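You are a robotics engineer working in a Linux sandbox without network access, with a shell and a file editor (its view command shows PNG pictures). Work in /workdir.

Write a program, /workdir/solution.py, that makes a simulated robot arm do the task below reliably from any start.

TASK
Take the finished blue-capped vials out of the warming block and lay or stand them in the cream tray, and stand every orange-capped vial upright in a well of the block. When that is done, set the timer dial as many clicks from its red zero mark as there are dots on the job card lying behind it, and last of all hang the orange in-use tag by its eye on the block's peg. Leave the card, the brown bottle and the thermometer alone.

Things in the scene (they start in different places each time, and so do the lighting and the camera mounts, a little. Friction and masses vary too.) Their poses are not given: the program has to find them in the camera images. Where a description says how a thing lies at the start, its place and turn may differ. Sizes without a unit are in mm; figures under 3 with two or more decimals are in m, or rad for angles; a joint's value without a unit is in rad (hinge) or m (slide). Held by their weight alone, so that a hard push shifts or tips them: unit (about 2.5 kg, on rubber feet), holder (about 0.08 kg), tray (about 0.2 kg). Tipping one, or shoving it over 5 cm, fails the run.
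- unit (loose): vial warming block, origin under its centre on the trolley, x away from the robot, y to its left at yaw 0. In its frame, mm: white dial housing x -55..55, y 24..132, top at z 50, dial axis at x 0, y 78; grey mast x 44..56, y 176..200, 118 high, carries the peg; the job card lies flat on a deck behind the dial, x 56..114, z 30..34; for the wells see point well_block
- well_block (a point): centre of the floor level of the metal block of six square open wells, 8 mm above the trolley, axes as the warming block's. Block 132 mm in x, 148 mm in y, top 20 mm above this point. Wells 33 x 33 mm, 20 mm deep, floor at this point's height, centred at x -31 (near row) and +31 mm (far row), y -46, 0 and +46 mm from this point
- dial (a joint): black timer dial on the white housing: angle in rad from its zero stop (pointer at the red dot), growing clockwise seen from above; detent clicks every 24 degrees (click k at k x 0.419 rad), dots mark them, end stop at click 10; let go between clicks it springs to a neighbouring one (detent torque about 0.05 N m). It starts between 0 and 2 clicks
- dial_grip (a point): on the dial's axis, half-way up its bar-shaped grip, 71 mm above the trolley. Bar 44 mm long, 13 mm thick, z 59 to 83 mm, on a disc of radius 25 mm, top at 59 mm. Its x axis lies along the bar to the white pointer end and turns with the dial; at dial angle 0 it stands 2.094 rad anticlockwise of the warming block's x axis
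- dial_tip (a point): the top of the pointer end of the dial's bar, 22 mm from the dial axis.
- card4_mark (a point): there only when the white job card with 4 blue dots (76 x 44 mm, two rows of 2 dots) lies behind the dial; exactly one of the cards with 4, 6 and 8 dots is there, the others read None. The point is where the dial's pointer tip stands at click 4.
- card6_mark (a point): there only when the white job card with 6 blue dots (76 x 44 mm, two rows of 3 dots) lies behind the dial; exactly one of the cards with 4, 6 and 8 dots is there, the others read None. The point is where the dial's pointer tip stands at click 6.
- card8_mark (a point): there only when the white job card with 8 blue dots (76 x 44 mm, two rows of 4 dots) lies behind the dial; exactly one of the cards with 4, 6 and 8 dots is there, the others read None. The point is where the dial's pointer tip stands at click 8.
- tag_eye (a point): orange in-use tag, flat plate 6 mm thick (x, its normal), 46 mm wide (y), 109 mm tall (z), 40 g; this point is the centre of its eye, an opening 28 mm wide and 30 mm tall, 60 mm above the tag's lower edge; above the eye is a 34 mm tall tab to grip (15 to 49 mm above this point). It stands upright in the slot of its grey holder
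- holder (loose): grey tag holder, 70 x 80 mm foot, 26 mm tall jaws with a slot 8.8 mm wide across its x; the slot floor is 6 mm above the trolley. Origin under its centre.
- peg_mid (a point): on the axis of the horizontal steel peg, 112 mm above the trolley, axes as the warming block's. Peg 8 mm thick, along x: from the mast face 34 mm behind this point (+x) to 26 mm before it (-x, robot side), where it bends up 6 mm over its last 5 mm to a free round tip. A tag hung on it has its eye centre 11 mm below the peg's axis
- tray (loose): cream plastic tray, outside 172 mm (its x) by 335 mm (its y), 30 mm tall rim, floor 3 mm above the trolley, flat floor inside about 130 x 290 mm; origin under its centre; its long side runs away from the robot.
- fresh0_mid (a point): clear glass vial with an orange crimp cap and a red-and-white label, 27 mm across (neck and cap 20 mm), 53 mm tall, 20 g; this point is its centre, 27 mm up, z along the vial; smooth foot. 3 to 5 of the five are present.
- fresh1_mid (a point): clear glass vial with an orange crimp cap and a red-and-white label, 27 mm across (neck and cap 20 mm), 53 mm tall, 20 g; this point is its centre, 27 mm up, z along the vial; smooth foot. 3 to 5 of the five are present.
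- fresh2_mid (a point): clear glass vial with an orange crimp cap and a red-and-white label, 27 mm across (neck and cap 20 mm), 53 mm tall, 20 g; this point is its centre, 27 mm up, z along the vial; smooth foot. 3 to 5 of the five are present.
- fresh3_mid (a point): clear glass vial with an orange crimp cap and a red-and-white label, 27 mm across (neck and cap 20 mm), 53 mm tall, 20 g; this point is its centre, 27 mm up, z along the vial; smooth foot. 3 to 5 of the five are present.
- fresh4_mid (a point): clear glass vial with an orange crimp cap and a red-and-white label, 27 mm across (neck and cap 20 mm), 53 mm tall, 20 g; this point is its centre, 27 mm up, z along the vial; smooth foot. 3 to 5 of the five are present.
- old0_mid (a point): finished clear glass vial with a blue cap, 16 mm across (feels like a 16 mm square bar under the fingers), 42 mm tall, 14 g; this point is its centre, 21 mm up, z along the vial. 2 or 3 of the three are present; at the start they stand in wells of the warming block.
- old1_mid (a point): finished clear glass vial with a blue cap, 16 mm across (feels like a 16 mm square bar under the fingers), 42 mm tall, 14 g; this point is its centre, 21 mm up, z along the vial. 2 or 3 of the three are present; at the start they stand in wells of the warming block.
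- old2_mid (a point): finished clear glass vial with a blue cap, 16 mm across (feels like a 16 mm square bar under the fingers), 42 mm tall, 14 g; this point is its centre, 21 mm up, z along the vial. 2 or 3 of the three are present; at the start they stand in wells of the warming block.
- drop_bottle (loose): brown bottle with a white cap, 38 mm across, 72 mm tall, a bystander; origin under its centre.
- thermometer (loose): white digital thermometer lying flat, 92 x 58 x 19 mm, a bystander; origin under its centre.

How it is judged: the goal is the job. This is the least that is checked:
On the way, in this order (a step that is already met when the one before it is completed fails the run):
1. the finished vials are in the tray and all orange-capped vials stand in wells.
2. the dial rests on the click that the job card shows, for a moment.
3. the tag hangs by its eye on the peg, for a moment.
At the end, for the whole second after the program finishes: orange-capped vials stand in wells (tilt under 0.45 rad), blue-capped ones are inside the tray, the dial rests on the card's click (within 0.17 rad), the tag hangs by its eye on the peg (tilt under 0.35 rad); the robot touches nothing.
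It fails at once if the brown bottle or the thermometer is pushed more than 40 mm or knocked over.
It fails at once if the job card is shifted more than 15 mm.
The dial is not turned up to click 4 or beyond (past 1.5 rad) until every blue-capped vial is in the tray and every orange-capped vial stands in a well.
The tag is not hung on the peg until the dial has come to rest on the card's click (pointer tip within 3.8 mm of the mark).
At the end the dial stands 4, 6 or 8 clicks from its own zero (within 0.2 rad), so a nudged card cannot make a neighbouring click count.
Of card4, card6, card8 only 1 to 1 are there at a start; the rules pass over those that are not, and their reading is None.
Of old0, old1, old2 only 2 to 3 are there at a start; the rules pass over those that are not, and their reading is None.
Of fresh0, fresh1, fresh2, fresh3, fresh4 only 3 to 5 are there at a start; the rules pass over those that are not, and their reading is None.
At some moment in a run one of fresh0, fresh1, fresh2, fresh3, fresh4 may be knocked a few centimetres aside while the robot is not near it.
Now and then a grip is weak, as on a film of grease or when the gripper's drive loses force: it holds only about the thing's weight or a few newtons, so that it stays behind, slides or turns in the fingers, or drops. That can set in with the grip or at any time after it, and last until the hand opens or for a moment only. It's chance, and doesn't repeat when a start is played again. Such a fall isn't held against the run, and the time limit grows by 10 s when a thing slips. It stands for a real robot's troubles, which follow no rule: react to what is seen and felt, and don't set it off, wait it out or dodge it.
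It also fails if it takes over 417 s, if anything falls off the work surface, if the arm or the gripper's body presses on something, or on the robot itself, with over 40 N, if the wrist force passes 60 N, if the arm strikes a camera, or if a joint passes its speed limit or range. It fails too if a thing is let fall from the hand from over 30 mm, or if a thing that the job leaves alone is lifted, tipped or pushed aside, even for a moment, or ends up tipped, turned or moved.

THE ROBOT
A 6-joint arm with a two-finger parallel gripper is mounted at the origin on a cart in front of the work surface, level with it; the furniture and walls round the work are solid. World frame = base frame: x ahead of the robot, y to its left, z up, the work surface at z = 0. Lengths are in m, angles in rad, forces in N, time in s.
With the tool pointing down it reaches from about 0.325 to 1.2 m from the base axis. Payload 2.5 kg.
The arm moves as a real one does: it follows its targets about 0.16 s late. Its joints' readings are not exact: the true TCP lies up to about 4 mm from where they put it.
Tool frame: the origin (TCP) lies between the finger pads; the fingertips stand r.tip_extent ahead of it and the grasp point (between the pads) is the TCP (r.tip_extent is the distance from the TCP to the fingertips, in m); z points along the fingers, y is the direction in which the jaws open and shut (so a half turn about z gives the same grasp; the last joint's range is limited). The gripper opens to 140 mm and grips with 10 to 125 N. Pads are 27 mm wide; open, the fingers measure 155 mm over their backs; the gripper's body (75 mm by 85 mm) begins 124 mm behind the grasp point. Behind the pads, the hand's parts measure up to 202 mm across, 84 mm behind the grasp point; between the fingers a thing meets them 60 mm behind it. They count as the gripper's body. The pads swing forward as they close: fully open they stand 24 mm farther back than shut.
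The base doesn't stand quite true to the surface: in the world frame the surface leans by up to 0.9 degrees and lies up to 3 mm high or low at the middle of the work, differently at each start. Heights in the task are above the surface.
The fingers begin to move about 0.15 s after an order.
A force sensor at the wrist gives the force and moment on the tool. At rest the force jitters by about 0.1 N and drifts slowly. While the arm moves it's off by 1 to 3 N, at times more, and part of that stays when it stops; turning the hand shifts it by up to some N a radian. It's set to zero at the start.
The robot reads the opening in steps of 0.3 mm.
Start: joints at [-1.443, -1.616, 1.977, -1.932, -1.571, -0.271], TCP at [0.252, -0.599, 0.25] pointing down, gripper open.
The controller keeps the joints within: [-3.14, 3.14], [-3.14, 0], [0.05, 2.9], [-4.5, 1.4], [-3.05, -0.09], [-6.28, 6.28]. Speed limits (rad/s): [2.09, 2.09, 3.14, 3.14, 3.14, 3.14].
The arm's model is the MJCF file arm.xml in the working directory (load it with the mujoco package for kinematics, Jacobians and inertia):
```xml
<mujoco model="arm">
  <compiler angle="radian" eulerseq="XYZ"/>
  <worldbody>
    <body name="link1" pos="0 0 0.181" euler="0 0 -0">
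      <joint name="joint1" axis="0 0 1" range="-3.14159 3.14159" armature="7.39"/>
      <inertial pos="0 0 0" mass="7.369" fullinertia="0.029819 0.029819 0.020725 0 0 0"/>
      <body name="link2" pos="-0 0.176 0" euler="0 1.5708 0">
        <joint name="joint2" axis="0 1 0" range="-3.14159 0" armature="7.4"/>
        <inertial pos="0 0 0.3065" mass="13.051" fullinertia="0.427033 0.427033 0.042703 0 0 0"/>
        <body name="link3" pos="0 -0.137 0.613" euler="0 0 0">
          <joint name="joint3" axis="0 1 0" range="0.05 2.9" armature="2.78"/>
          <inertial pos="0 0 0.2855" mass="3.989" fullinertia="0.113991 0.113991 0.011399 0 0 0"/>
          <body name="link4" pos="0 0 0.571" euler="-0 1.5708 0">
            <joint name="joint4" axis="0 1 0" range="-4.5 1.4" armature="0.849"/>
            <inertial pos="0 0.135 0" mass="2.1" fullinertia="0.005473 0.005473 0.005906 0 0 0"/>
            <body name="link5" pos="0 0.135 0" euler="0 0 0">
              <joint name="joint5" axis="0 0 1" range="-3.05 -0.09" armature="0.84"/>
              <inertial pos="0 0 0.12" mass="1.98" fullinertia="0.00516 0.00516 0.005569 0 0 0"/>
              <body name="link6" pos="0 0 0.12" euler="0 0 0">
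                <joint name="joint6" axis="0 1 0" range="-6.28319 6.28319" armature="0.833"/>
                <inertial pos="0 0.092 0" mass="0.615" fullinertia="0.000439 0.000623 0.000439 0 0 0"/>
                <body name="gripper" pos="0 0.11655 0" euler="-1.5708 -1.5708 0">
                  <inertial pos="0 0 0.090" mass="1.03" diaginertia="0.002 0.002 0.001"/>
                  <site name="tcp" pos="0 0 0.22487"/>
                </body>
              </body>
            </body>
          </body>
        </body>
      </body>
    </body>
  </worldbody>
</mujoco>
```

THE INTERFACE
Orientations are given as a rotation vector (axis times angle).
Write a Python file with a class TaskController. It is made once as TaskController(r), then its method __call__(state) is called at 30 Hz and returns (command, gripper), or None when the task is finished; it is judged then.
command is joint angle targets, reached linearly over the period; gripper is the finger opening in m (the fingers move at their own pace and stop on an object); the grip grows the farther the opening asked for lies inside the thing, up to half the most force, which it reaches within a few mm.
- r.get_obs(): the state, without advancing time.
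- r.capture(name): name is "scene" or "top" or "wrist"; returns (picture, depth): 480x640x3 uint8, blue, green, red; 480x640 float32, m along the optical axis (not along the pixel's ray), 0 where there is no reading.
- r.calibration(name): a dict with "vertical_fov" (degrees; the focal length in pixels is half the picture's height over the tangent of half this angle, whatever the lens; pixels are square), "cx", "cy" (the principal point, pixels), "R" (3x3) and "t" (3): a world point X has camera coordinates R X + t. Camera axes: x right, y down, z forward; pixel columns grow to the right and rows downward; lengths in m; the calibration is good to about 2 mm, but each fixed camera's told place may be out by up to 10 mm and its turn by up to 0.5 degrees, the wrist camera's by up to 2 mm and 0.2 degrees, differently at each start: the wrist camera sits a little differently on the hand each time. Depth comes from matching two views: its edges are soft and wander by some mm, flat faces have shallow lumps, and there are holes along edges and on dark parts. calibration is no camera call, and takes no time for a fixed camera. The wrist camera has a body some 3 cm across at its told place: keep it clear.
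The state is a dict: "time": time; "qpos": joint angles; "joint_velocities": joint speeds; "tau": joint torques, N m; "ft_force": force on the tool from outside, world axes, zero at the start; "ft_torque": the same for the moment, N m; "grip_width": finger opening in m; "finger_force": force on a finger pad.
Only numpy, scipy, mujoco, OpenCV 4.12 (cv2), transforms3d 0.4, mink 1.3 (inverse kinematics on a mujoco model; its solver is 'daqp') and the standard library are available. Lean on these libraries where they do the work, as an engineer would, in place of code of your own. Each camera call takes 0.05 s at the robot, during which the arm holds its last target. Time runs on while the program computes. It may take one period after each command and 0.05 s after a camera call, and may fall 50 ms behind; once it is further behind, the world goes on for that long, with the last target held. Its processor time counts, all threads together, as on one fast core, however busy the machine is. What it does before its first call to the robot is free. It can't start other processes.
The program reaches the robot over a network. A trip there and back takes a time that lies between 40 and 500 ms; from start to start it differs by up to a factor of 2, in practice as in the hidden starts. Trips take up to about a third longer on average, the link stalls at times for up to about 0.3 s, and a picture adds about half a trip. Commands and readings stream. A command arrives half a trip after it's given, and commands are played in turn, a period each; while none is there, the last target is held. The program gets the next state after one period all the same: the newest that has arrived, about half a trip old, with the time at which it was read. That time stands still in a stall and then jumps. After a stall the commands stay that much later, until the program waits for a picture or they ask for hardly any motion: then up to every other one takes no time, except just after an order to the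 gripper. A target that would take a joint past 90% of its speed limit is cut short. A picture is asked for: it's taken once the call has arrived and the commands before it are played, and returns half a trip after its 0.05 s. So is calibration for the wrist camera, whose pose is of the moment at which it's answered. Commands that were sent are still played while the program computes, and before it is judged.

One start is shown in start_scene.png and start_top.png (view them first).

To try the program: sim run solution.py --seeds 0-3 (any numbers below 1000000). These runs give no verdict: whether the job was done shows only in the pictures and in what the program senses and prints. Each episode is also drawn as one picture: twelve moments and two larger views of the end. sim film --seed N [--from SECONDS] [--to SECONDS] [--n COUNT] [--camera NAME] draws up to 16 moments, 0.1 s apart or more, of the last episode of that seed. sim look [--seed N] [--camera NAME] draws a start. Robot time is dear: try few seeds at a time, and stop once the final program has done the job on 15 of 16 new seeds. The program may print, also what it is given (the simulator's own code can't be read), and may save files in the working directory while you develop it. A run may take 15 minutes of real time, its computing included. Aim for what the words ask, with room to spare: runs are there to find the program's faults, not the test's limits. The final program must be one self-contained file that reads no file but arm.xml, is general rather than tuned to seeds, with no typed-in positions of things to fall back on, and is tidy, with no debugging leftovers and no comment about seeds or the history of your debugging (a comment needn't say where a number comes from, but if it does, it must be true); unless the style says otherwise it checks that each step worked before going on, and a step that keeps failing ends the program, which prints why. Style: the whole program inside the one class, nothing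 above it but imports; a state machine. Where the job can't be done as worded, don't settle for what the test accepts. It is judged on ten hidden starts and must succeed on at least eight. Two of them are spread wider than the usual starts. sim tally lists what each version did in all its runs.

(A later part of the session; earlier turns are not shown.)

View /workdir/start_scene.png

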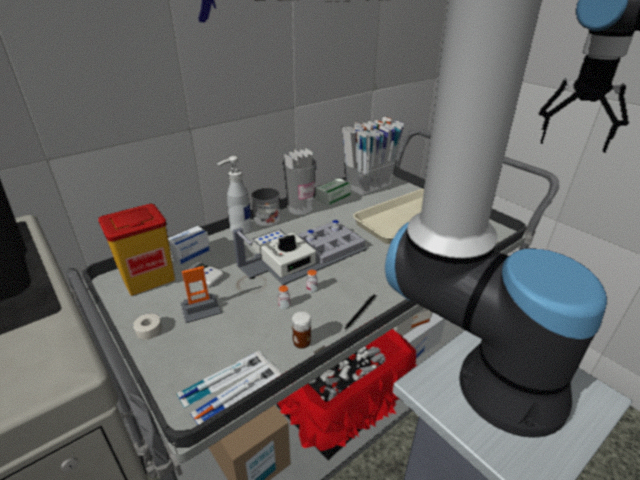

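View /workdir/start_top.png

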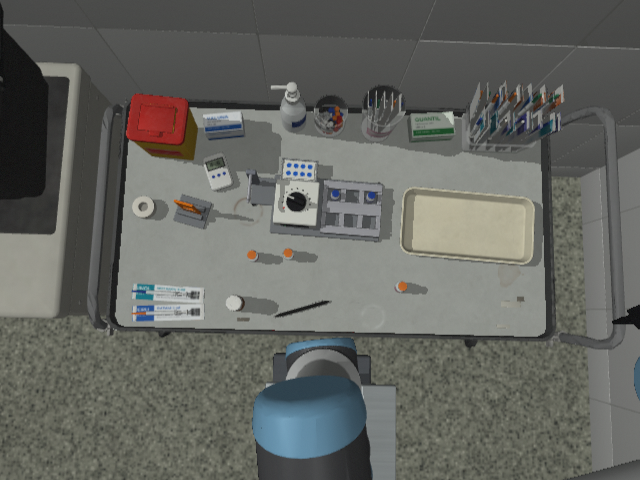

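```bash
cd /workdir; cat > solution.py <<'E'
from types import SimpleNamespace

import cv2
import mink
import mujoco
import numpy as np
from scipy.optimize import least_squares
from scipy.spatial import cKDTree
from scipy.spatial.transform import Rotation


class TaskController:
    """Reloads the vial warming block, sets its timer and hangs the in-use tag.

    A state machine: each state is a generator that yields once per control period and
    returns the next state. A state whose check fails raises StepFailed, which leads to
    `recover`; too many setbacks without progress end the program.

    Places are in the work frame: the base frame, levelled so that z is the height above
    the trolley. A hand pose is (x, y, z, yaw, pitch) with the jaws always horizontal.
    An item (vial or tag) has a `foot` point and an `axis` from there to its top.
    """

    class StepFailed(Exception):
        """A step did not have the effect it should have."""

    # ---- the things (m, rad) ----
    KINDS = {
        "orange": SimpleNamespace(length=0.053, width=0.027, radius=0.0135, shoulder=0.039,
                                  cap=0.010, grip=0.025, hue=(8, 22)),
        "blue": SimpleNamespace(length=0.042, width=0.016, radius=0.0105, shoulder=0.031,
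                                cap=0.0088, grip=0.024, hue=(103, 125)),
        "tag": SimpleNamespace(length=0.109, width=0.006, breadth=0.046, eye=0.060,
                               grip=0.082, hue=(8, 22)),
    }
    # The warming block in its own frame, as boxes (x0, x1, y0, y1, top).
    UNIT_BOXES = (
        (-0.068, 0.068, -0.134, 0.134, 0.008),   # base plate
        (-0.010, 0.056, 0.132, 0.200, 0.008),    # foot of the mast
        (-0.066, 0.066, -0.132, 0.016, 0.028),   # well block
        (0.056, 0.114, 0.033, 0.123, 0.035),     # deck and job card
        (-0.055, 0.055, 0.024, 0.132, 0.050),    # dial housing
        (-0.020, 0.020, 0.058, 0.098, 0.083),    # dial
        (0.044, 0.056, 0.176, 0.200, 0.118),     # mast
        (-0.023, 0.044, 0.184, 0.192, 0.122),    # peg
    )
    WELLS = np.array([(x, y - 0.058) for x in (0.031, -0.031) for y in (-0.046, 0.0, 0.046)])
    WELL_FLOOR, WELL_RIM = 0.008, 0.028
    DIAL = np.array([0.0, 0.078])
    DIAL_ZERO, CLICK, DOT_RING = 2.094, 0.419, 0.034
    HOUSING_TOP, BAR_BOTTOM, BAR_TOP, BAR_WIDTH = 0.050, 0.059, 0.083, 0.013
    PEG = np.array([0.010, 0.188, 0.112])
    TRAY_HALF = np.array([0.086, 0.1675])
    TRAY_FLOOR, TRAY_RIM = 0.003, 0.030
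    SLOT_FLOOR = 0.006

    # ---- the robot's habits ----
    RATE = 30
    TRAVEL_Z = 0.16         # TCP height at which the empty hand clears the block and the tag
    SQUEEZE = 0.004         # how far inside a thing the jaws are sent
    RELEASE_GAP = 0.002     # height above its support at which a thing is let go
    MIN_REACH = 0.33        # least distance of the wrist from the base axis
    MAX_PITCH = 0.96
    MAX_SETBACKS = 6
    CELL = 0.004            # height map resolution
    MAP_ORIGIN, MAP_SHAPE = np.array([0.24, -0.70]), (190, 350)

    def __init__(self, r):
        self.r = r
        self.model = mujoco.MjModel.from_xml_path("arm.xml")
        self.data = mujoco.MjData(self.model)
        self.ik_config = mink.Configuration(self.model)
        self.ik_task = mink.FrameTask("tcp", "site", position_cost=1.0, orientation_cost=0.3)
        self.pixels = np.mgrid[:480, :640][::-1].transpose(1, 2, 0).astype(np.float32)

        self.state = None
        self.q = self.pose = self.home = None
        self.opening = 0.06
        self.tilt, self.level = np.eye(3), 0.0      # work frame relative to the base frame
        self.wrist_lens = self.hand_eye = self.top_lens = None
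        self.top_shift = np.zeros(3)                # correction of the top camera's places
        self.unit = self.tray = None                # (x, y, yaw)
        self.background = self.top_points = self.view = None
        self.clicks = None
        self.total = {"orange": 0, "blue": 0}
        self.placed = {"orange": 0, "blue": 0}
        self.free_wells, self.in_tray, self.leads = [], [], []
        self.tag_lead = None
        self.surveyed = False                       # nothing was moved since the last survey
        self.dial_set = False
        self.item = self.held = None
        self.setbacks = 0
        self.machine = self.run()

    def __call__(self, state):
        self.state = state
        try:
            next(self.machine)
        except StopIteration:
            return None
        return self.q, self.opening

    def run(self):
        self.q = np.array(self.state["qpos"])
        position, axes = self.tool_frame(self.q)
        self.pose = np.r_[position, np.arctan2(axes[1, 0], axes[0, 0]), 0.0]
        self.home = self.pose.copy()
        step = self.survey
        while step is not None:
            try:
                step = yield from step()
            except self.StepFailed as why:
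                self.setbacks += 1
                print(f"{self.state['time']:.0f} s, {step.__name__}: {why}")
                if self.setbacks > self.MAX_SETBACKS:
                    print(f"Giving up, as {step.__name__} keeps failing: {why}")
                    return
                step = self.recover

    # ------------------------------------------------------------------ states

    def survey(self):
        """With the arm out of the way, find everything roughly in the top camera."""
        yield from self.travel(self.home)
        yield from self.settle()
        view = self.top_view()
        heights = self.height_map(view.points[view.valid])
        if self.unit is None:
            self.tray = self.match(heights, self.tray_height, np.pi)
            self.unit = self.match(heights, self.unit_height, 2 * np.pi)
        caps, self.tag_lead = self.orange_things(view)
        if self.background is None:
            self.total["orange"] = len(caps)
            self.background = heights.copy()
            for cap in caps:
                self.background[np.linalg.norm(self.map_cells() - cap, axis=-1) < 0.028] = 0.0
        self.leads = caps + [spot for spot in self.new_things(heights)
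                             if all(np.linalg.norm(spot - cap) > 0.03 for cap in caps)]
        points = view.points[view.valid][::2]
        self.top_points = points[(points[:, 2] > 0.012) & (points[:, 2] < 0.45)
                                 & (points[:, 0] > self.MAP_ORIGIN[0] + 0.02)
                                 & (np.linalg.norm(points[:, :2] - self.home[:2], axis=1) > 0.13)]
        self.surveyed = True
        if self.clicks is None:
            return self.calibrate
        if self.dial_set:
            return self.find_tag
        return self.inspect_tray if self.placed["blue"] < self.total["blue"] else self.inspect_block

    def calibrate(self):
        """Look at the dial from three sides: trues up the wrist camera and reads the card."""
        rough_unit = self.unit.copy()
        shots, counts = [], []
        for x, y, turn in ((0.0, 0.078, -1), (-0.09, 0.078, 1), (0.02, 0.06, 1)):
            yield from self.travel(self.camera_over(self.from_frame(rough_unit, (x, y)),
                                                    rough_unit[2] + turn * np.pi / 2))
            view = yield from self.wrist_view()
            shots.append((view, *self.track_unit(view)))
            counts.append(self.count_card_dots(view))
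        clicks = sorted(counts)[1]
        if clicks not in (4, 6, 8) or counts.count(clicks) < 2:
            raise self.StepFailed(f"the job card is unreadable, dots seen: {counts}")
        self.fit_hand_eye(shots)
        self.clicks = clicks
        shift = self.unit[:2] - rough_unit[:2]
        self.top_shift[:2] += shift
        self.tray[:2] += shift
        self.top_points[:, :2] += shift
        self.leads = [lead + shift for lead in self.leads]
        if self.tag_lead is not None:
            self.tag_lead = self.tag_lead + shift
        self.background = cv2.warpAffine(
            self.background, np.c_[np.eye(2), shift[::-1] / self.CELL], self.MAP_SHAPE[::-1])
        return self.inspect_block

    def inspect_block(self):
        """See what is in the wells and choose what to do next."""
        centre = self.from_frame(self.unit, (0.0, -0.02))
        yield from self.travel(self.camera_over(centre, self.unit[2] + np.pi / 2))
        view = yield from self.wrist_view()
        self.track_unit(view)
        wells = self.from_frame(self.unit, self.WELLS)
        vials = self.find_vials(view, wells.mean(0), 0.11)
        strays = [vial for vial in vials if not self.is_placed(vial)]
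        seated = [vial for vial in vials if vial.kind == "orange" and self.is_placed(vial)]
        self.note_placed("orange", len(seated))
        self.total["blue"] = max(self.total["blue"], self.placed["blue"]
                                 + sum(vial.kind == "blue" for vial in strays))
        self.free_wells = [well for well in self.WELLS if self.well_is_empty(view, well)]
        if strays:
            self.item = max(strays, key=lambda vial: (vial.axis[2] < 1, -self.reach(vial.foot)))
            return self.approach
        if self.leads:
            return self.follow_lead
        if not self.surveyed:
            return self.survey
        if self.placed != self.total:
            raise self.StepFailed(f"vials are missing: {self.placed} placed of {self.total}")
        return self.set_dial

    def inspect_tray(self):
        """Count the finished vials in the tray."""
        yaw = self.nearest_yaw(self.tray[2], np.pi, self.unit[2])
        yield from self.travel(self.camera_over(self.tray[:2], yaw))
        view = yield from self.wrist_view()
        self.in_tray = [vial for vial in self.find_vials(view, self.tray[:2], 0.18)
                        if vial.kind == "blue" and self.is_placed(vial)]
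        self.note_placed("blue", max(len(self.in_tray), self.placed["blue"]))
        return self.inspect_block

    def follow_lead(self):
        """Take a close look at a place where the survey saw something."""
        block = self.from_frame(self.unit, self.WELLS.mean(0))
        self.leads.sort(key=lambda lead: -np.linalg.norm(lead - block))
        self.item = SimpleNamespace(kind=None, foot=np.r_[self.leads.pop(), 0.0])
        return self.approach
        yield

    def approach(self):
        """Measure the chosen vial from straight above."""
        spot = self.item.foot[:2]
        for _ in range(3):
            yield from self.travel(self.viewpoint(spot))
            view = yield from self.wrist_view()
            vials = [v for v in self.find_vials(view, spot, 0.10) if not self.is_placed(v)]
            if not vials:
                return self.follow_lead if self.leads else self.inspect_block
            self.item = min(vials, key=lambda v: np.linalg.norm(self.middle(v)[:2] - spot))
            if np.linalg.norm(self.middle(self.item)[:2] - spot) < 0.03:
                break
            spot = self.middle(self.item)[:2]
        return self.pick

    def pick(self):
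        """Grip the measured item, lift it, and check that it came along."""
        item = self.item
        grasp = self.plan_grasp(item)
        self.surveyed = False
        self.opening = grasp.opening
        before = self.backed_off(grasp.pose, 0.05)
        yield from self.travel(before)
        yield from self.move(grasp.pose, speed=0.06, max_force=12)
        yield from self.close_on(grasp.width)
        axes = self.axes(self.pose)
        self.held = SimpleNamespace(kind=item.kind, foot=(item.foot - self.pose[:3]) @ axes,
                                    axis=item.axis @ axes, upright=item.axis[2] == 1,
                                    across=grasp.across, width=grasp.width, origin=self.pose.copy())
        yield from self.move(self.raised(0.04), speed=0.06, max_force=12)
        yield from self.check_held()
        if item.kind == "blue":
            return self.put_in_tray
        if item.kind == "tag":
            return self.hang_tag if grasp.can_right else self.set_down
        return self.put_in_well if self.held.upright else self.set_down

    def put_in_tray(self):
        """Lower the held finished vial on a free spot of the tray's floor."""
        spots = self.from_frame(self.tray, [(0.0, y) for y in np.arange(-0.09, 0.091, 0.01)])
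        taken = [self.middle(vial)[:2] for vial in self.in_tray]
        spot = max(spots, key=lambda s: (min([0.07] + [np.linalg.norm(s - t) for t in taken]),
                                         -np.linalg.norm(s - self.pose[:2])))
        yaw = self.nearest_yaw(self.tray[2] + np.pi / 2, np.pi)
        yield from self.carry(self.resting_pose(spot, self.TRAY_FLOOR, yaw, self.pose[4]))
        yield from self.check_held()
        yield from self.move(self.resting_pose(spot, self.TRAY_FLOOR, yaw, self.pose[4]),
                             speed=0.05, max_force=8)
        yield from self.release()
        return self.inspect_tray

    def put_in_well(self):
        """Stand the held fresh vial in an empty well, far row first."""
        if not self.free_wells:
            raise self.StepFailed("no well is empty")
        well = self.free_wells[0]
        spot = self.from_frame(self.unit, well)
        yaw = self.nearest_yaw(self.unit[2] + np.pi / 2, np.pi)
        porch = self.from_frame(self.unit, (-0.11, well[1]))
        yield from self.carry(self.resting_pose(porch, self.WELL_RIM, yaw, 0.0))
        yield from self.carry(self.resting_pose(spot, self.WELL_RIM, yaw, 0.0))
        yield from self.check_held()
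        if not self.held.upright:
            return self.set_down
        yield from self.move(self.resting_pose(spot, self.WELL_RIM + 0.002, yaw, 0.0), speed=0.06)
        yield from self.probe(self.resting_pose(spot, self.WELL_RIM - 0.005, yaw, 0.0))
        yield from self.move(self.resting_pose(spot, self.WELL_FLOOR, yaw, 0.0),
                             speed=0.03, max_force=8)
        yield from self.release()
        return self.inspect_block

    def set_down(self):
        """Put the held item on a clear spot for a new grip, standing it up if it is a vial."""
        self.setbacks += 0.5
        kind = self.held.kind
        spot, yaw, pitch = self.plan_set_down()
        yield from self.carry(self.resting_pose(spot, 0.0, yaw, pitch))
        yield from self.move(self.resting_pose(spot, 0.0, yaw, pitch), speed=0.04, max_force=8)
        yield from self.release()
        if kind == "tag":
            self.tag_lead = spot
            return self.find_tag
        self.item = SimpleNamespace(kind=kind, foot=np.r_[spot, 0.0])
        return self.approach

    def set_dial(self):
        """Read the dial; if it is not on the card's click, turn it there and read it again."""
        above = self.from_frame(self.unit, self.DIAL)
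        self.opening = 0.035
        yield from self.travel(self.camera_over(above, self.nearest_yaw(self.unit[2] + np.pi / 2, np.pi)))
        view = yield from self.wrist_view()
        self.track_unit(view)
        angle = self.read_dial(view)
        turn = self.clicks * self.CLICK - angle
        if abs(turn) < 0.12:
            self.dial_set, self.setbacks = True, 0
            return self.find_tag
        self.setbacks += 1
        if self.setbacks > self.MAX_SETBACKS:
            raise self.StepFailed(f"the dial stays at {angle / self.CLICK:.1f} clicks")
        bar = self.unit[2] + self.DIAL_ZERO - angle
        grip = np.r_[self.from_frame(self.unit, self.DIAL), self.BAR_BOTTOM + 0.006 + self.r.tip_extent,
                     self.nearest_yaw(bar, np.pi, turn / 2), 0.0]
        yield from self.travel(self.backed_off(grip, 0.035))
        yield from self.move(grip, speed=0.04, max_force=10)
        yield from self.close_on(self.BAR_WIDTH)
        yield from self.move(grip - (0, 0, 0, turn, 0), turn_speed=0.6, max_force=25)
        yield from self.release()
        return self.set_dial

    def find_tag(self):
        """Measure the tag from above."""
        if self.tag_lead is None:
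            raise self.StepFailed("the tag is not in sight")
        spot = self.tag_lead
        for _ in range(3):
            yield from self.travel(self.viewpoint(spot))
            self.item = self.measure_tag((yield from self.wrist_view()), spot)
            if self.is_placed(self.item):
                print("Done: vials changed, timer set, tag hung.")
                return None
            if np.linalg.norm(self.middle(self.item)[:2] - spot) < 0.015:
                break
            spot = self.middle(self.item)[:2]
        return self.pick

    def hang_tag(self):
        """Thread the held tag's eye over the peg's bent tip and lower it on the peg."""
        yield from self.carry(self.tag_pose(-0.065, 0.003))
        yield from self.move(self.tag_pose(-0.065, 0.003), speed=0.06, max_force=8)
        yield from self.check_held()
        yield from self.move(self.tag_pose(-0.032, 0.003), speed=0.06, max_force=8)
        yield from self.probe(self.tag_pose(-0.016, 0.003))
        yield from self.move(self.tag_pose(0.014, 0.003), speed=0.04, max_force=6)
        yield from self.move(self.tag_pose(0.014, -0.011 + self.RELEASE_GAP), speed=0.02, max_force=6)
        yield from self.release()
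        yield from self.move(self.raised(0.03))
        self.tag_lead = self.from_frame(self.unit, self.PEG[:2])
        return self.find_tag

    def recover(self):
        """Get clear after a failed step, then take stock again."""
        yield from self.settle()
        if self.held is not None and self.jaws_hold():
            yield from self.move(self.raised(0.02), speed=0.05, max_force=25)
            return self.set_down
        self.held = None
        yield from self.release()
        return self.survey

    # ------------------------------------------------------------------ progress

    def note_placed(self, kind, count):
        if count > self.placed[kind]:
            self.setbacks = 0
        self.placed[kind] = count
        self.total[kind] = max(self.total[kind], count)

    def is_placed(self, item):
        """Whether a measured item is where the job wants it."""
        if item.kind == "blue":
            return bool(np.all(np.abs(self.to_frame(self.tray, self.middle(item)[:2])) < self.TRAY_HALF - 0.008)
                        and self.middle(item)[2] < self.TRAY_RIM + 0.002)
        if item.kind == "orange":
            offsets = np.abs(self.WELLS - self.to_frame(self.unit, self.middle(item)[:2]))
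            return bool(offsets.max(1).min() < 0.009 and item.axis[2] > 0.95
                        and abs(item.foot[2] - self.WELL_FLOOR) < 0.005)
        eye = item.foot + item.axis * self.KINDS["tag"].eye
        offset = np.r_[self.to_frame(self.unit, eye[:2]), eye[2] + 0.011] - self.PEG
        return bool(np.all(np.abs(offset) < (0.034, 0.016, 0.008)))

    # ------------------------------------------------------------------ motion

    def tool_frame(self, q):
        """TCP position and tool axes in the work frame."""
        self.data.qpos[:] = q
        mujoco.mj_kinematics(self.model, self.data)
        site = self.data.site("tcp")
        return site.xpos @ self.tilt - (0, 0, self.level), self.tilt.T @ site.xmat.reshape(3, 3)

    @staticmethod
    def axes(pose):
        """Tool axes of a pose: at pitch 0 the fingers point down, above 0 towards the yaw."""
        return Rotation.from_euler("ZYX", (pose[3], -pose[4], np.pi)).as_matrix()

    def solve_joints(self, pose):
        self.ik_config.update(self.q)
        self.ik_task.set_target(mink.SE3.from_rotation_and_translation(
            mink.SO3.from_matrix(self.tilt @ self.axes(pose)),
            self.tilt @ (pose[:3] + (0, 0, self.level))))
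        for _ in range(2):
            velocity = mink.solve_ik(self.ik_config, [self.ik_task], 1.0, "daqp", damping=1e-8)
            self.ik_config.integrate_inplace(velocity, 1.0)
        return self.ik_config.q

    def move(self, goal, speed=0.25, turn_speed=1.1, max_force=25):
        """Minimum-jerk straight move. On meeting a force it backs out and fails."""
        start, change = self.pose.copy(), goal - self.pose
        distance, turn = np.linalg.norm(change[:3]), abs(change[3]) + 2 * abs(change[4])
        if distance < 1e-4 and turn < 1e-3:
            return
        duration = max(np.hypot(distance / speed, turn / turn_speed), 2.0 * distance ** 0.5,
                       0.8 * turn ** 0.5, 0.3)
        free_force = self.state["ft_force"].copy()
        path = [start]
        for u in np.linspace(0, 1, int(duration * self.RATE) + 1)[1:]:
            self.pose = start + change * u ** 3 * (10 - 15 * u + 6 * u * u)
            self.q = self.solve_joints(self.pose)
            path.append(self.pose)
            yield
            force = np.linalg.norm(self.state["ft_force"] - free_force)
            if force > max_force + 4 * abs(self.pose[3:] - start[3:]).sum():
                yield from self.move(path[max(len(path) - self.RATE, 0)], max_force=np.inf)
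                raise self.StepFailed(f"met {force:.0f} N on the way")
            if self.held is not None and not self.jaws_hold():
                self.held = None
                yield from self.move(self.pose + 2 * (path[-1] - path[-2]), max_force=np.inf)
                raise self.StepFailed("the thing slipped out of the fingers")

    def probe(self, goal):
        """A short, slow move past an edge that might be hit, felt to its end."""
        yield from self.settle()
        start, free_force = self.pose.copy(), self.state["ft_force"].copy()
        yield from self.move(goal, speed=0.012, max_force=5)
        yield from self.settle()
        force = np.linalg.norm(self.state["ft_force"] - free_force)
        if force > 4:
            yield from self.move(start, max_force=np.inf)
            raise self.StepFailed(f"met an edge with {force:.0f} N")

    def settle(self):
        """Wait until the readings show the arm at its target."""
        for _ in range(2 * self.RATE):
            if np.abs(self.state["qpos"] - self.q).max() < 3e-4:
                return
            yield

    def travel(self, goal):
        """Move the empty hand, going over everything in between."""
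        height = max(self.TRAVEL_Z, goal[2])
        if np.linalg.norm(goal[:2] - self.pose[:2]) > 0.005 or abs(goal[3] - self.pose[3]) > 0.05:
            if self.pose[2] < self.TRAVEL_Z - 0.005:
                yield from self.move(self.raised(self.TRAVEL_Z - self.pose[2]))
            yield from self.move(np.r_[goal[:2], height, goal[3:]])
        yield from self.move(goal)

    def carry(self, goal):
        """Bring the held item above a pose, just high enough to clear what is on the way."""
        line = np.linspace(self.pose[:2], goal[:2], 60)
        radius = 0.026 if self.held.upright and self.held.kind != "tag" else 0.036
        if abs(goal[4]) + abs(self.pose[4]) > 0.1 or not self.held.upright:
            radius = 0.05 if self.held.kind != "tag" else 0.10
        points = self.obstacles()
        near = cKDTree(line).query(points[:, :2], distance_upper_bound=radius)[0] < radius
        top = points[near, 2].max(initial=0.0)
        drop = max(self.hang_depth(pose) for pose in np.linspace(self.pose, goal, 7))
        height = max(top + drop + 0.015, goal[2] + 0.012 * (self.held.kind != "tag"))
        if height > self.pose[2]:
            yield from self.move(self.raised(height - self.pose[2]), speed=0.1)
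        yield from self.move(np.r_[goal[:2], self.pose[2], goal[3:]], speed=0.12, turn_speed=0.9,
                             max_force=12)

    def raised(self, height):
        return self.pose + (0, 0, height, 0, 0)

    def backed_off(self, pose, distance):
        return np.r_[pose[:3] - distance * self.axes(pose)[:, 2], pose[3:]]

    def nearest_yaw(self, yaw, period=2 * np.pi, reference=None):
        """The equivalent yaw closest to a reference, well inside the last joint's range."""
        reference = np.clip(self.pose[3] if reference is None else reference, -2.0, 2.0)
        return reference + (yaw - reference + period / 2) % period - period / 2

    def camera_over(self, spot, yaw, height=TRAVEL_Z):
        """The pose that puts the wrist camera straight above a spot."""
        if self.hand_eye is None:
            self.wrist_lens = self.r.calibration("wrist")
            position, axes = self.tool_frame(self.q)
            to_world = self.wrist_lens["R"].T
            self.hand_eye = (axes.T @ to_world, (-to_world @ self.wrist_lens["t"] - position) @ axes)
        pose = np.r_[spot, height, self.nearest_yaw(yaw), 0.0]
        pose[:2] -= (self.axes(pose) @ self.hand_eye[1])[:2]
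        return pose

    def viewpoint(self, spot):
        """A reachable pose, clear of tall things, with the wrist camera above a spot."""
        for height in self.TRAVEL_Z + np.arange(0, 0.2, 0.04):
            poses = [self.camera_over(spot, self.unit[2] + quarter * np.pi / 2, height)
                     for quarter in (1, 3, 0, 2)]
            for pose in sorted(poses, key=lambda p: abs(p[3] - self.pose[3])):
                if self.reachable(pose) and self.clearance(pose, self.opening, self.top_points) > 0.025:
                    return pose
        raise self.StepFailed("there is no room to look at the thing")

    # ------------------------------------------------------------------ the gripper

    def wait_for_jaws(self, done):
        """Wait until the opening satisfies `done` and has stopped changing."""
        widths = []
        for _ in range(3 * self.RATE):
            yield
            widths.append((self.state["time"], self.state["grip_width"]))
            earlier = [width for time, width in widths if time < widths[-1][0] - 0.12]
            if earlier and done(widths[-1][1]) and abs(earlier[-1] - widths[-1][1]) < 0.0004:
                return True
        return False

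    def close_on(self, width):
        yield from self.settle()
        self.opening = width - self.SQUEEZE
        closed = yield from self.wait_for_jaws(lambda opening: opening < width + 0.008)
        if not (closed and self.jaws_hold()):
            raise self.StepFailed(f"the jaws stopped at {self.state['grip_width'] * 1e3:.0f} mm, "
                                  f"not at {width * 1e3:.0f} mm")

    def jaws_hold(self):
        return self.state["grip_width"] > self.opening + self.SQUEEZE / 3

    def release(self):
        """Open the jaws a little and draw the fingers back."""
        yield from self.settle()
        self.held = None
        self.opening = self.state["grip_width"] + 0.014
        if not (yield from self.wait_for_jaws(lambda opening: opening > self.opening - 0.003)):
            raise self.StepFailed("the jaws do not open")
        yield from self.move(self.backed_off(self.pose, 0.04), speed=0.1)

    def check_held(self):
        """Look at the item in the fingers and note how it sits there now."""
        held = self.held
        view = yield from self.wrist_view(between_fingers=True)
        if not self.jaws_hold():
            raise self.StepFailed("the thing slipped out of the fingers")
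        if not held.upright:
            return
        points = (view.points[self.colour_mask(view, held.kind, 5) & view.valid] - view.tcp) @ view.axes
        top = held.foot + held.axis * self.KINDS[held.kind].length
        self.seen_in_hand(view, points, top)

    def seen_in_hand(self, view, points, top):
        held = self.held
        if held.kind == "tag":
            return
        caps = [(cap - view.tcp) @ view.axes for cap in self.find_caps(view, held.kind, 0.3)]
        shift = min((cap - top for cap in caps), key=np.linalg.norm, default=None)
        print("shift", None if shift is None else (shift * 1e3).round(1))
        if shift is None or np.linalg.norm(shift) > 0.03:
            raise self.StepFailed("the vial is not seen in the fingers")
        held.foot = held.foot + shift

    # ------------------------------------------------------------------ planning

    def middle(self, item):
        return item.foot + item.axis * self.KINDS[item.kind].length / 2

    @staticmethod
    def reach(point):
        return np.hypot(point[0], point[1])

    def reachable(self, pose):
        return self.reach(self.backed_off(pose, 0.34)) > self.MIN_REACH

    def clearance(self, pose, opening, points):
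        """Distance from the hand to the nearest point; room ahead of the tips counts threefold."""
        jaw = opening / 2
        boxes = ((-0.0135, 0.0135, jaw + 0.009, -0.020, self.r.tip_extent),    # pads
                 (-0.019, 0.019, jaw + 0.033, -0.060, -0.020),                 # knuckles
                 (-0.020, 0.020, max(0.064, jaw + 0.035), -0.124, -0.060),     # links
                 (-0.043, 0.043, 0.060, -0.225, -0.124),                       # body
                 (0.0, 0.100, 0.035, -0.225, -0.180),                          # camera
                 (-0.070, 0.070, 0.070, -0.400, -0.225))                       # wrist
        x, y, z = ((points - pose[:3]) @ self.axes(pose)).T
        return min(np.maximum.reduce([x0 - x, x - x1, np.abs(y) - half, z0 - z,
                                      (z - z1) * (3 if z1 > 0 else 1)]).min(initial=1.0)
                   for x0, x1, half, z0, z1 in boxes)

    def obstacles(self):
        """Points of everything but the item at hand: the last close view, the survey beyond it."""
        seen = self.view.points[::3, ::3][self.view.valid[::3, ::3]]
        gaps = cKDTree(seen[::4, :2]).query(self.top_points[:, :2], distance_upper_bound=0.006)[0]
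        surveyed = self.top_points[(gaps > 0.006) | (self.top_points[:, 2] > 0.125)]
        points = np.vstack([seen[seen[:, 2] > 0.005], surveyed])
        spec, item = self.KINDS[self.item.kind], self.item
        along = np.clip((points - item.foot) @ item.axis, 0.0, spec.length)
        distance = np.linalg.norm(points - item.foot - along[:, None] * item.axis, axis=1)
        own = distance < (spec.breadth / 2 + 0.012 if item.kind == "tag" else spec.radius + 0.006)
        return points[~own | (points[:, 2] < self.support_height(points, 0.0) + 0.003)]

    def grasp_options(self, item):
        """Ways to grip an item: (penalty, fingertip centre, yaw, pitch, width, across)."""
        spec = self.KINDS[item.kind]
        if item.axis[2] == 1:
            tips = item.foot + (0, 0, spec.grip)
            if item.kind == "tag":
                for yaw in item.heading + np.array([0, np.pi]):
                    yield 0.0, tips, yaw, 0.0, spec.width, False
                return
            for yaw in self.unit[2] + np.arange(0, 2 * np.pi, np.pi / 12):
                for rise in (0.0, 0.004):
                    yield (0.002 * abs(np.cos(yaw - self.unit[2])) + rise,
                           tips + (0, 0, rise), yaw, 0.0, spec.width, False)

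    def plan_grasp(self, item):
        """The grip with the best balance of room for the hand and fitness for what follows."""
        points = self.obstacles()
        points = points[np.linalg.norm(points[:, :2] - item.foot[:2], axis=1) < 0.12 + 1.5 * points[:, 2]]
        best = None
        for penalty, tips, yaw, pitch, width, across in self.grasp_options(item):
            pose = self.backed_off(np.r_[tips, self.nearest_yaw(yaw), pitch], self.r.tip_extent)
            if not self.reachable(pose):
                continue
            opening = width + 0.022
            room = self.clearance(pose, opening, points)
            score = min(room, 0.012) - penalty - 0.0005 * abs(pose[3] - self.pose[3])
            if room > 0.001 and (best is None or score > best.score):
                best = SimpleNamespace(score=score, pose=pose, opening=opening, width=width,
                                       across=across, can_right=True, room=room)
        if best is None:
            raise self.StepFailed(f"there is no room to grip the {item.kind} thing")
        return best

    def hang_depth(self, pose):
        """How far the held item, or else the fingertips, reach below the TCP."""
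        held, spec, up = self.held, self.KINDS[self.held.kind], self.axes(pose)[2]
        rise = held.axis @ up
        half = spec.width / 2
        item = -held.foot @ up - min(rise, 0) * spec.length + half * np.sqrt(max(1 - rise ** 2, 0))
        return max(item, self.r.tip_extent * np.cos(pose[4]) + 0.0135 * abs(np.sin(pose[4])))

    def resting_pose(self, spot, support, yaw, pitch):
        """The pose with the held item's middle above a spot, just clear of its support."""
        pose = np.r_[spot, 0.0, yaw, pitch]
        pose[:2] -= (self.axes(pose) @ self.middle(self.held))[:2]
        pose[2] = support + self.RELEASE_GAP + self.hang_depth(pose)
        return pose

    def tag_pose(self, x, rise):
        """The pose with the held tag upright, its eye at x along the peg and `rise` above it."""
        pose = np.r_[self.from_frame(self.unit, (x, self.PEG[1])), self.PEG[2] + rise,
                     self.nearest_yaw(self.unit[2] + np.pi / 2, np.pi), 0.0]
        pose[:3] -= self.axes(pose) @ (self.held.foot + self.held.axis * self.KINDS["tag"].eye)
        return pose

    def plan_set_down(self):
        raise self.StepFailed("todo")

    # ------------------------------------------------------------------ frames and maps

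    @staticmethod
    def from_frame(frame, xy):
        c, s = np.cos(frame[2]), np.sin(frame[2])
        return np.asarray(xy) @ np.array([[c, s], [-s, c]]) + frame[:2]

    @staticmethod
    def to_frame(frame, xy):
        c, s = np.cos(frame[2]), np.sin(frame[2])
        return (xy - frame[:2]) @ np.array([[c, -s], [s, c]])

    def unit_height(self, xy, margin=0.0):
        x, y = xy[..., 0], xy[..., 1]
        height = np.zeros(x.shape, np.float32)
        for x0, x1, y0, y1, top in self.UNIT_BOXES:
            height[(x > x0 - margin) & (x < x1 + margin) & (y > y0 - margin) & (y < y1 + margin)] = top
        return height

    def tray_height(self, xy, margin=0.0):
        inside = np.minimum(self.TRAY_HALF[0] - np.abs(xy[..., 0]), self.TRAY_HALF[1] - np.abs(xy[..., 1]))
        return np.select([inside > 0.012 + margin, inside > -margin],
                         [self.TRAY_FLOOR, self.TRAY_RIM], 0.0).astype(np.float32)

    def support_height(self, points, margin):
        """Height of the warming block or the tray under some points, with widened edges."""
        return np.maximum(self.unit_height(self.to_frame(self.unit, points[..., :2]), margin),
                          self.tray_height(self.to_frame(self.tray, points[..., :2]), 2 * margin))

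    def map_cells(self):
        return self.MAP_ORIGIN + self.CELL * np.moveaxis(np.indices(self.MAP_SHAPE), 0, -1)

    def map_index(self, points):
        index = np.rint((points[:, :2] - self.MAP_ORIGIN) / self.CELL).astype(int)
        return np.ravel_multi_index(index.T, self.MAP_SHAPE, mode="clip")

    def height_map(self, points):
        index, size = self.map_index(points), np.prod(self.MAP_SHAPE)
        count = np.bincount(index, minlength=size).reshape(self.MAP_SHAPE)
        total = np.bincount(index, np.clip(points[:, 2], 0, 0.13), size).reshape(self.MAP_SHAPE)
        heights = (total / np.maximum(count, 1)).astype(np.float32)
        return np.where(count > 0, heights, cv2.medianBlur(heights, 3))

    def match(self, heights, shape, turn):
        """Pose (x, y, yaw) at which a shape's heights fit the height map best."""
        half = 56
        grid = self.CELL * np.moveaxis(np.mgrid[-half:half + 1, -half:half + 1], 0, -1)
        padded = np.pad(np.minimum(heights, 0.06), half)

        def fit(yaw):
            local = self.to_frame(np.array([0.0, 0.0, yaw]), grid)
            template = cv2.GaussianBlur(np.minimum(shape(local), 0.06), (0, 0), 1.2)
            mask = (shape(local, 0.006) > 0).astype(np.float32)
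            cost = cv2.matchTemplate(padded, template, cv2.TM_SQDIFF, mask=mask) / mask.sum()
            least, _, (column, row), _ = cv2.minMaxLoc(cost)
            return least, *(self.MAP_ORIGIN + self.CELL * np.array([row, column])), yaw

        rough = min(map(fit, np.arange(-turn / 2, turn / 2, 0.12)))
        return np.array(min(map(fit, rough[3] + np.arange(-0.06, 0.061, 0.02)))[1:])

    # ------------------------------------------------------------------ cameras

    def make_view(self, name, lens, axes, position):
        """Take a picture and lift it to points, for a camera with the given axes and position."""
        image, depth = self.r.capture(name)
        focal = 240 / np.tan(np.radians(lens["vertical_fov"]) / 2)
        centre = np.float32([lens["cx"], lens["cy"]])
        rays = np.dstack([(self.pixels - centre) / np.float32(focal), np.ones_like(depth)])
        rays = cv2.transform(rays, axes)
        return SimpleNamespace(image=image, hsv=cv2.cvtColor(image, cv2.COLOR_BGR2HSV), depth=depth,
                               valid=depth > 0, rays=rays, eye=np.array(position), focal=focal,
                               points=rays * depth[..., None] + np.float32(position))

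    @staticmethod
    def fit_surface(points, tolerances):
        """The plane z = a x + b y + c of the trolley's top, as (a, b, c)."""
        points = points[np.abs(points[:, 2]) < 0.04]
        terms = np.c_[points[:, :2], np.ones(len(points))]
        plane = np.array([0.0, 0.0, np.percentile(points[:, 2], 35)])
        for tolerance in tolerances:
            close = np.abs(terms @ plane - points[:, 2]) < tolerance
            plane = np.linalg.lstsq(terms[close], points[close, 2], rcond=None)[0]
        return plane

    def top_view(self):
        if self.top_lens is None:
            self.top_lens = self.r.calibration("top")
        axes = self.top_lens["R"].T
        view = self.make_view("top", self.top_lens, axes, self.top_shift - axes @ self.top_lens["t"])
        a, b, c = self.fit_surface(view.points[view.valid][::7], (0.015, 0.008, 0.005, 0.004, 0.003))
        view.points[..., 2] -= a * view.points[..., 0] + b * view.points[..., 1] + c
        view.eye[2] -= a * view.eye[0] + b * view.eye[1] + c
        return view

    def wrist_view(self, between_fingers=False):
        """A wrist picture at rest; it also resets z = 0 to the trolley's top hereabouts."""
        yield from self.settle()
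        tcp, axes = self.tool_frame(self.q)
        view = self.make_view("wrist", self.wrist_lens, axes @ self.hand_eye[0], tcp + axes @ self.hand_eye[1])
        view.tcp, view.axes = tcp, axes
        if not between_fingers:
            ahead = view.points @ np.float32(axes[:, 2]) - tcp @ axes[:, 2]
            hand = (view.hsv[..., 2] < 70) & (ahead < self.r.tip_extent + 0.01)
            hand[:int(self.wrist_lens["cy"])] = False
            view.valid &= cv2.dilate(hand.astype(np.uint8), np.ones((13, 13), np.uint8)) == 0
            self.view = view
        bare = view.points[::4, ::4][view.valid[::4, ::4]]
        bare = bare[(np.abs(bare[:, 2]) < 0.02) & (self.support_height(bare, 0.012) == 0)]
        if self.clicks is None:
            view.surface = self.fit_surface(bare, (0.01, 0.005, 0.003, 0.002))
            level = view.surface @ np.r_[view.eye[:2], 1.0]
            view.surface[2] -= level
        else:
            bare = bare[np.abs(bare[:, 2]) < 0.005]
            nearest = np.argsort(np.linalg.norm(bare[:, :2] - view.eye[:2], axis=1))[:2500]
            level = np.median(bare[nearest, 2]) if len(nearest) > 200 else 0.0
        for z in (view.points[..., 2], view.eye[2:], view.tcp[2:]):
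            z -= level
        self.pose = self.raised(-level)
        self.level += level
        view.level = self.level
        return view

    @staticmethod
    def on_plane(view, mask, height):
        """Where the rays of some pixels meet a horizontal plane."""
        rays = view.rays[mask]
        return view.eye[:2] + rays[:, :2] * ((height - view.eye[2]) / rays[:, 2:])

    def colour_mask(self, view, kind, erode=1):
        low, high = self.KINDS[kind].hue
        mask = cv2.inRange(view.hsv, (low, 130, 45), (high, 255, 255))
        return cv2.erode(mask, np.ones((erode, erode), np.uint8)) > 0

    @staticmethod
    def blobs(mask, least, most=np.inf):
        """Pixel indices of each connected patch of a mask with an area in the given range."""
        count, labels, stats, _ = cv2.connectedComponentsWithStats(mask.astype(np.uint8))
        for label in range(1, count):
            left, top, width, height, area = stats[label]
            if least <= area <= most:
                rows, columns = np.nonzero(labels[top:top + height, left:left + width] == label)
                yield rows + top, columns + left

    # ------------------------------------------------------------------ seeing from the top

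    def orange_things(self, view):
        """Rough places of the fresh vials that stand on the trolley, and of the tag."""
        caps, tags = [], []
        points = view.points[view.valid]
        points = points[points[:, 2] > -0.02]
        tree = cKDTree(points[:, :2])
        bright = view.hsv[..., 2] > 0.5 * np.median(view.hsv[..., 2][np.abs(view.points[..., 2]) < 0.004])
        for blob in self.blobs(self.colour_mask(view, "orange") & bright, 20):
            heights = view.points[blob][view.valid[blob], 2]
            if len(heights) == 0 or heights.max() < -0.005:
                continue
            xy = self.on_plane(view, blob, self.KINDS["orange"].length)
            centre, spread = xy.mean(0), 2 * np.sqrt(np.linalg.eigvalsh(np.cov(xy.T)))
            around = points[tree.query_ball_point(centre, 0.045)]
            crowded = np.mean(around[:, 2] > self.support_height(around, 0.004) + 0.015)
            if crowded > 0.45:
                continue
            if 0.006 < spread[0] and spread[1] < 0.014 and 0.02 < heights.max() < 0.07:
                if self.support_height(centre[None], 0.0)[0] < self.WELL_RIM:
                    caps.append(centre)
            elif spread[1] > 0.018 and (heights.max() > 0.06 or spread[0] > 0.015):
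                tags.append((len(xy), self.on_plane(view, blob, np.percentile(heights, 70)).mean(0)))
        return caps, max(tags, key=lambda tag: tag[0], default=(0, None))[1]

    def new_things(self, heights):
        """Places where something stands or lies that was not there at the start."""
        cells = self.map_cells()
        rise = heights - cv2.dilate(self.background, np.ones((3, 3), np.uint8))
        wells = np.abs(self.to_frame(self.unit, cells) - self.WELLS.mean(0)).max(-1) < 0.07
        tray = np.all(np.abs(self.to_frame(self.tray, cells)) < self.TRAY_HALF, axis=-1)
        new = (cv2.blur(rise, (2, 2)) > 0.007) & (heights < 0.11) & ~wells & ~tray
        return [cells[blob].mean(0) for blob in self.blobs(new, 12, 250)]

    # ------------------------------------------------------------------ seeing from the wrist

    def dial_dots(self):
        angles = self.DIAL_ZERO - self.CLICK * np.arange(11)
        return self.DIAL + self.DOT_RING * np.c_[np.cos(angles), np.sin(angles)]

    def track_unit(self, view):
        """Update the warming block's pose from its dial's dots; returns (seen, model) pairs."""
        green = view.image[..., 1]
        dark = green < 0.45 * cv2.morphologyEx(green, cv2.MORPH_CLOSE, np.ones((15, 15), np.uint8))
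        housing = view.valid & (np.abs(view.points[..., 2] - self.HOUSING_TOP) < 0.004)
        if housing.sum() < 1000:
            raise self.StepFailed("the dial housing is not in sight")
        height = np.median(view.points[housing][:, 2])
        seen = np.array([self.on_plane(view, blob, height).mean(0) for blob in self.blobs(dark, 8, 120)
                         if housing[blob].mean() > 0.6]).reshape(-1, 2)
        if len(seen) < 7:
            raise self.StepFailed("the dial's dots are not in sight")
        dots, tree = self.dial_dots(), cKDTree(seen)
        expected = self.from_frame(self.unit, dots)
        shifts = (seen[:, None] - expected).reshape(-1, 2)
        misfit = np.minimum(tree.query(expected + shifts[:, None])[0], 0.005).sum(1)
        unit = self.unit + np.r_[shifts[misfit.argmin()], 0.0]
        for tolerance in (0.006, 0.002, 0.001):
            distance, index = tree.query(self.from_frame(unit, dots))
            close = distance < tolerance
            if close.sum() < 7:
                raise self.StepFailed("the dial's dots do not match")
            found, model = seen[index[close]], dots[close]
            unit = least_squares(lambda u: 1e3 * (self.from_frame(u, model) - found).ravel(), unit).x
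        self.unit = unit
        return np.c_[found, np.full(len(found), height)], model

    def fit_hand_eye(self, shots):
        """Find the camera's mounting error and the trolley's slope that make the shots agree."""
        def residuals(x):
            turn, shift = Rotation.from_rotvec(x[:3]).as_matrix(), np.r_[x[3:5], 0.0]
            tilt = Rotation.from_rotvec(np.r_[x[5:7], 0.0]).as_matrix()
            out = [x[:3] / 0.02, x[3:5] / 0.004]
            for view, found, model in shots:
                local = (found - view.tcp) @ view.axes @ turn.T + shift
                work = (local @ view.axes.T + view.tcp + (0, 0, view.level)) @ tilt
                normal = np.r_[-view.surface[:2], 1.0] @ view.axes @ turn.T @ view.axes.T @ tilt
                out += [(work[:, :2] - self.from_frame(x[7:], model)).ravel() / 0.0004, normal[:2] / 0.001]
            return np.concatenate(out)

        x = least_squares(residuals, np.r_[np.zeros(7), self.unit], x_scale=0.001).x
        turn = Rotation.from_rotvec(x[:3]).as_matrix()
        self.hand_eye = (turn @ self.hand_eye[0], turn @ self.hand_eye[1] + np.r_[x[3:5], 0.0])
        self.unit = x[7:]
        self.tilt = Rotation.from_rotvec(np.r_[x[5:7], 0.0]).as_matrix()
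        self.level = (np.r_[shots[-1][0].eye[:2], self.level] @ self.tilt)[2]
        position, axes = self.tool_frame(self.q)
        self.pose = np.r_[position, self.nearest_yaw(np.arctan2(axes[1, 0], axes[0, 0])), 0.0]

    def count_card_dots(self, view):
        count = 0
        for blob in self.blobs(self.colour_mask(view, "blue"), 60):
            x, y = self.to_frame(self.unit, self.on_plane(view, blob, 0.035).mean(0))
            count += bool(0.056 < x < 0.114 and abs(y - self.DIAL[1]) < 0.045)
        return count

    def read_dial(self, view):
        """The dial's angle from zero, by the white stripe on its bar."""
        bar = view.points[..., 2] > self.HOUSING_TOP
        xy = self.to_frame(self.unit, self.on_plane(view, bar, self.BAR_TOP)) - self.DIAL
        radius, brightness = np.linalg.norm(xy, axis=1), view.hsv[..., 2][bar].astype(float)
        ring = (radius > 0.008) & (radius < 0.018)
        stripe = ring & (brightness > (np.median(brightness[ring]) + brightness[ring].max()) / 2)
        x, y = xy[stripe].mean(0)
        if np.hypot(x, y) < 0.01:
            raise self.StepFailed("the dial's pointer is not seen")
        return (self.DIAL_ZERO - np.arctan2(y, x) + 1.0) % (2 * np.pi) - 1.0

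    def well_is_empty(self, view, well):
        points = view.points[::2, ::2][view.valid[::2, ::2]]
        inside = np.abs(self.to_frame(self.unit, points[:, :2]) - well).max(1) < 0.011
        return inside.sum() > 20 and np.mean(points[inside, 2] > self.WELL_FLOOR + 0.012) < 0.2

    def find_caps(self, view, kind, tolerance=0.15):
        """Centres of the level, round caps of one colour."""
        radius, core = self.KINDS[kind].cap, self.colour_mask(view, kind, 7) & view.valid
        for blob in self.blobs(self.colour_mask(view, kind, 1), 120, 4000):
            points = view.points[blob][core[blob]].astype(float)
            if len(points) < 30:
                continue
            height = np.median(points[:, 2])
            xy = self.on_plane(view, blob, height)
            spread = 2 * np.sqrt(np.linalg.eigvalsh(np.cov(xy.T)))
            centred = points - points.mean(0)
            slope = np.linalg.norm(np.linalg.lstsq(centred[:, :2], centred[:, 2], rcond=None)[0])
            if np.abs(spread / radius - 1).max() < tolerance and slope < 2 * tolerance:
                yield np.r_[xy.mean(0), height]

    def find_vials(self, view, centre, radius):
        """All vials near a place, standing or not."""
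        up = np.array([0.0, 0.0, 1.0])
        vials = [SimpleNamespace(kind=kind, foot=cap - up * self.KINDS[kind].length, axis=up)
                 for kind in ("orange", "blue") for cap in self.find_caps(view, kind)
                 if cap[2] > self.KINDS[kind].length - 0.006]
        return [vial for vial in vials if np.linalg.norm(self.middle(vial)[:2] - centre) < radius]

    def measure_tag(self, view, spot):
        """The tag near a spot, upright or lying flat."""
        spec = self.KINDS["tag"]
        near = np.linalg.norm(view.points[..., :2] - spot, axis=-1) < 0.08
        blob = max((b for b in self.blobs(self.colour_mask(view, "tag"), 300)
                    if near[b].mean() > 0.3), key=lambda b: len(b[0]), default=None)
        if blob is None:
            raise self.StepFailed("the tag is not where it was seen")
        points = view.points[blob][view.valid[blob]]
        top = np.percentile(points[:, 2], 90)
        xy = self.on_plane(view, blob, top)
        centre, sides, angle = cv2.minAreaRect(np.float32(xy * 1e3))
        heading = np.radians(angle) + (np.pi / 2 if sides[1] > sides[0] else 0.0)
        print("tag", top, centre, sides, heading)
        return SimpleNamespace(kind="tag", foot=np.r_[np.array(centre) / 1e3, top - spec.length],
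                               axis=np.array([0.0, 0.0, 1.0]), heading=heading)
E
cat > devtail.py <<'E'

import pickle, os, time as _t, traceback
Base = TaskController
class TaskController(Base):
    def __init__(s, r):
        Base.__init__(s, r)
        s.id = None; s.n = 0; s.trace = []
        for nm in 'survey calibrate inspect_block inspect_tray approach pick put_in_tray put_in_well set_down set_dial find_tag hang_tag recover'.split():
            s.wrap(nm)
    def wrap(s, nm):
        f = getattr(s, nm)
        def g():
            t = s.state['time']; s.cur = nm
            nxt = yield from f()
            if nm in ('survey','calibrate'): print(f'{t:.0f} {nm}', s.id, 'unit', s.unit.round(4), 'tray', s.tray.round(3), 'leads', np.round(s.leads,3).tolist(), 'tag', s.tag_lead, s.clicks, s.total, s.placed)
            if nm == 'inspect_block': print(f'{t:.0f} blk', (s.unit*1e3).round(1), list(s.placed.values()), 'free', len(s.free_wells), 'lvl %.1f' % (s.level*1e3))
            if nm == 'approach' and nxt.__name__ == 'pick' and s.item.axis[2] < 1: print(f'{t:.0f} item', s.item)
            if nm in ('set_down','recover'): print(f'{t:.0f} {nm}')
            return nxt
        g.__name__ = nm; setattr(s, nm, g)
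    def make_view(s, name, lens, axes, position):
        v = Base.make_view(s, name, lens, axes, position)
        if s.id is None:
            s.id = '%04d' % (int(lens['vertical_fov'] * 1e5) % 10000); os.makedirs('d/' + s.id, exist_ok=True)
            for f in os.listdir('d/' + s.id): os.remove(f'd/{s.id}/{f}')
        snap = {k: getattr(s, k) for k in 'q pose tilt level wrist_lens hand_eye top_lens top_shift unit tray background top_points clicks item held opening tag_lead home state'.split()}
        pickle.dump((name, v.image, v.depth, snap), open(f'd/{s.id}/{s.n:03d}_{s.cur}.pkl', 'wb')); s.n += 1
        return v
    def plan_grasp(s, item):
        g = Base.plan_grasp(s, item); print(f"{s.state['time']:.0f} grasp", item.kind, g.pose.round(3), 'room %.1f' % (g.room*1e3)); return g
    def read_dial(s, v):
        a = Base.read_dial(s, v); print(f"{s.state['time']:.0f} dial", round(a / s.CLICK, 2)); return a
    def __call__(s, st):
        try: out = Base.__call__(s, st)
        except Exception: traceback.print_exc(); print(traceback.format_exc()); out = None
        s.trace.append((st['time'], s.cur, *s.pose, s.opening, st['grip_width'], st['finger_force'], *st['ft_force'], s.held is not None))
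        if out is None: pickle.dump(s.trace, open(f'd/{s.id}/trace.pk', 'wb'))
        return out
E
cat > off.py <<'E'
import pickle, glob, numpy as np, cv2, importlib
from types import SimpleNamespace
from solution import TaskController
def load(path):
    name,im,d,snap=pickle.load(open(path,'rb'))
    c=TaskController(SimpleNamespace(tip_extent=.019,capture=lambda n:(im,d)))
    c.__dict__.update(snap); c.state=dict(c.state,qpos=c.q)
    return c
def drive(g):
    try:
        while 1: next(g)
    except StopIteration as e: return e.value
def sheet(paths,out='m.png',cols=3,z=False):
    t=[]
    for p in paths:
        name,im,d,snap=pickle.load(open(p,'rb')); im=im.copy()
        cv2.putText(im,p[2:],(5,470),0,.6,(0,255,255),2); t.append(im)
    while len(t)%cols: t.append(t[0]*0)
    cv2.imwrite(out,np.vstack([np.hstack(t[i:i+cols]) for i in range(0,len(t),cols)]))
E
python - <<'E'
from off import *
import time
top,o,log=pickle.load(open('d/p1.pkl','rb'))
c=TaskController(SimpleNamespace(tip_extent=.019,capture=lambda n:top[0],calibration=lambda n:top[1]))
t=time.process_time(); v=c.top_view(); h=c.height_map(v.points[v.valid]); c.tray=c.match(h,c.tray_height,np.pi); c.unit=c.match(h,c.unit_height,2*np.pi)
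print(c.tray,c.unit,c.orange_things(v),time.process_time()-t)
print(c.axes([0,0,0,.3,.5]))
E
```

```text
[ 0.512      -0.368      -0.03079633] [6.16000000e-01 1.11022302e-16 1.84073464e-02] ([array([ 0.45175146, -0.12105287]), array([0.44694323, 0.01727396]), array([0.39920716, 0.20559223])], array([0.50768807, 0.34486334])) 1.2138611750000001
[[ 8.38386644e-01  2.95520207e-01  4.58012711e-01]
 [ 2.59343380e-01 -9.55336489e-01  1.41679934e-01]
 [ 4.79425539e-01  8.32667268e-17 -8.77582562e-01]]
```

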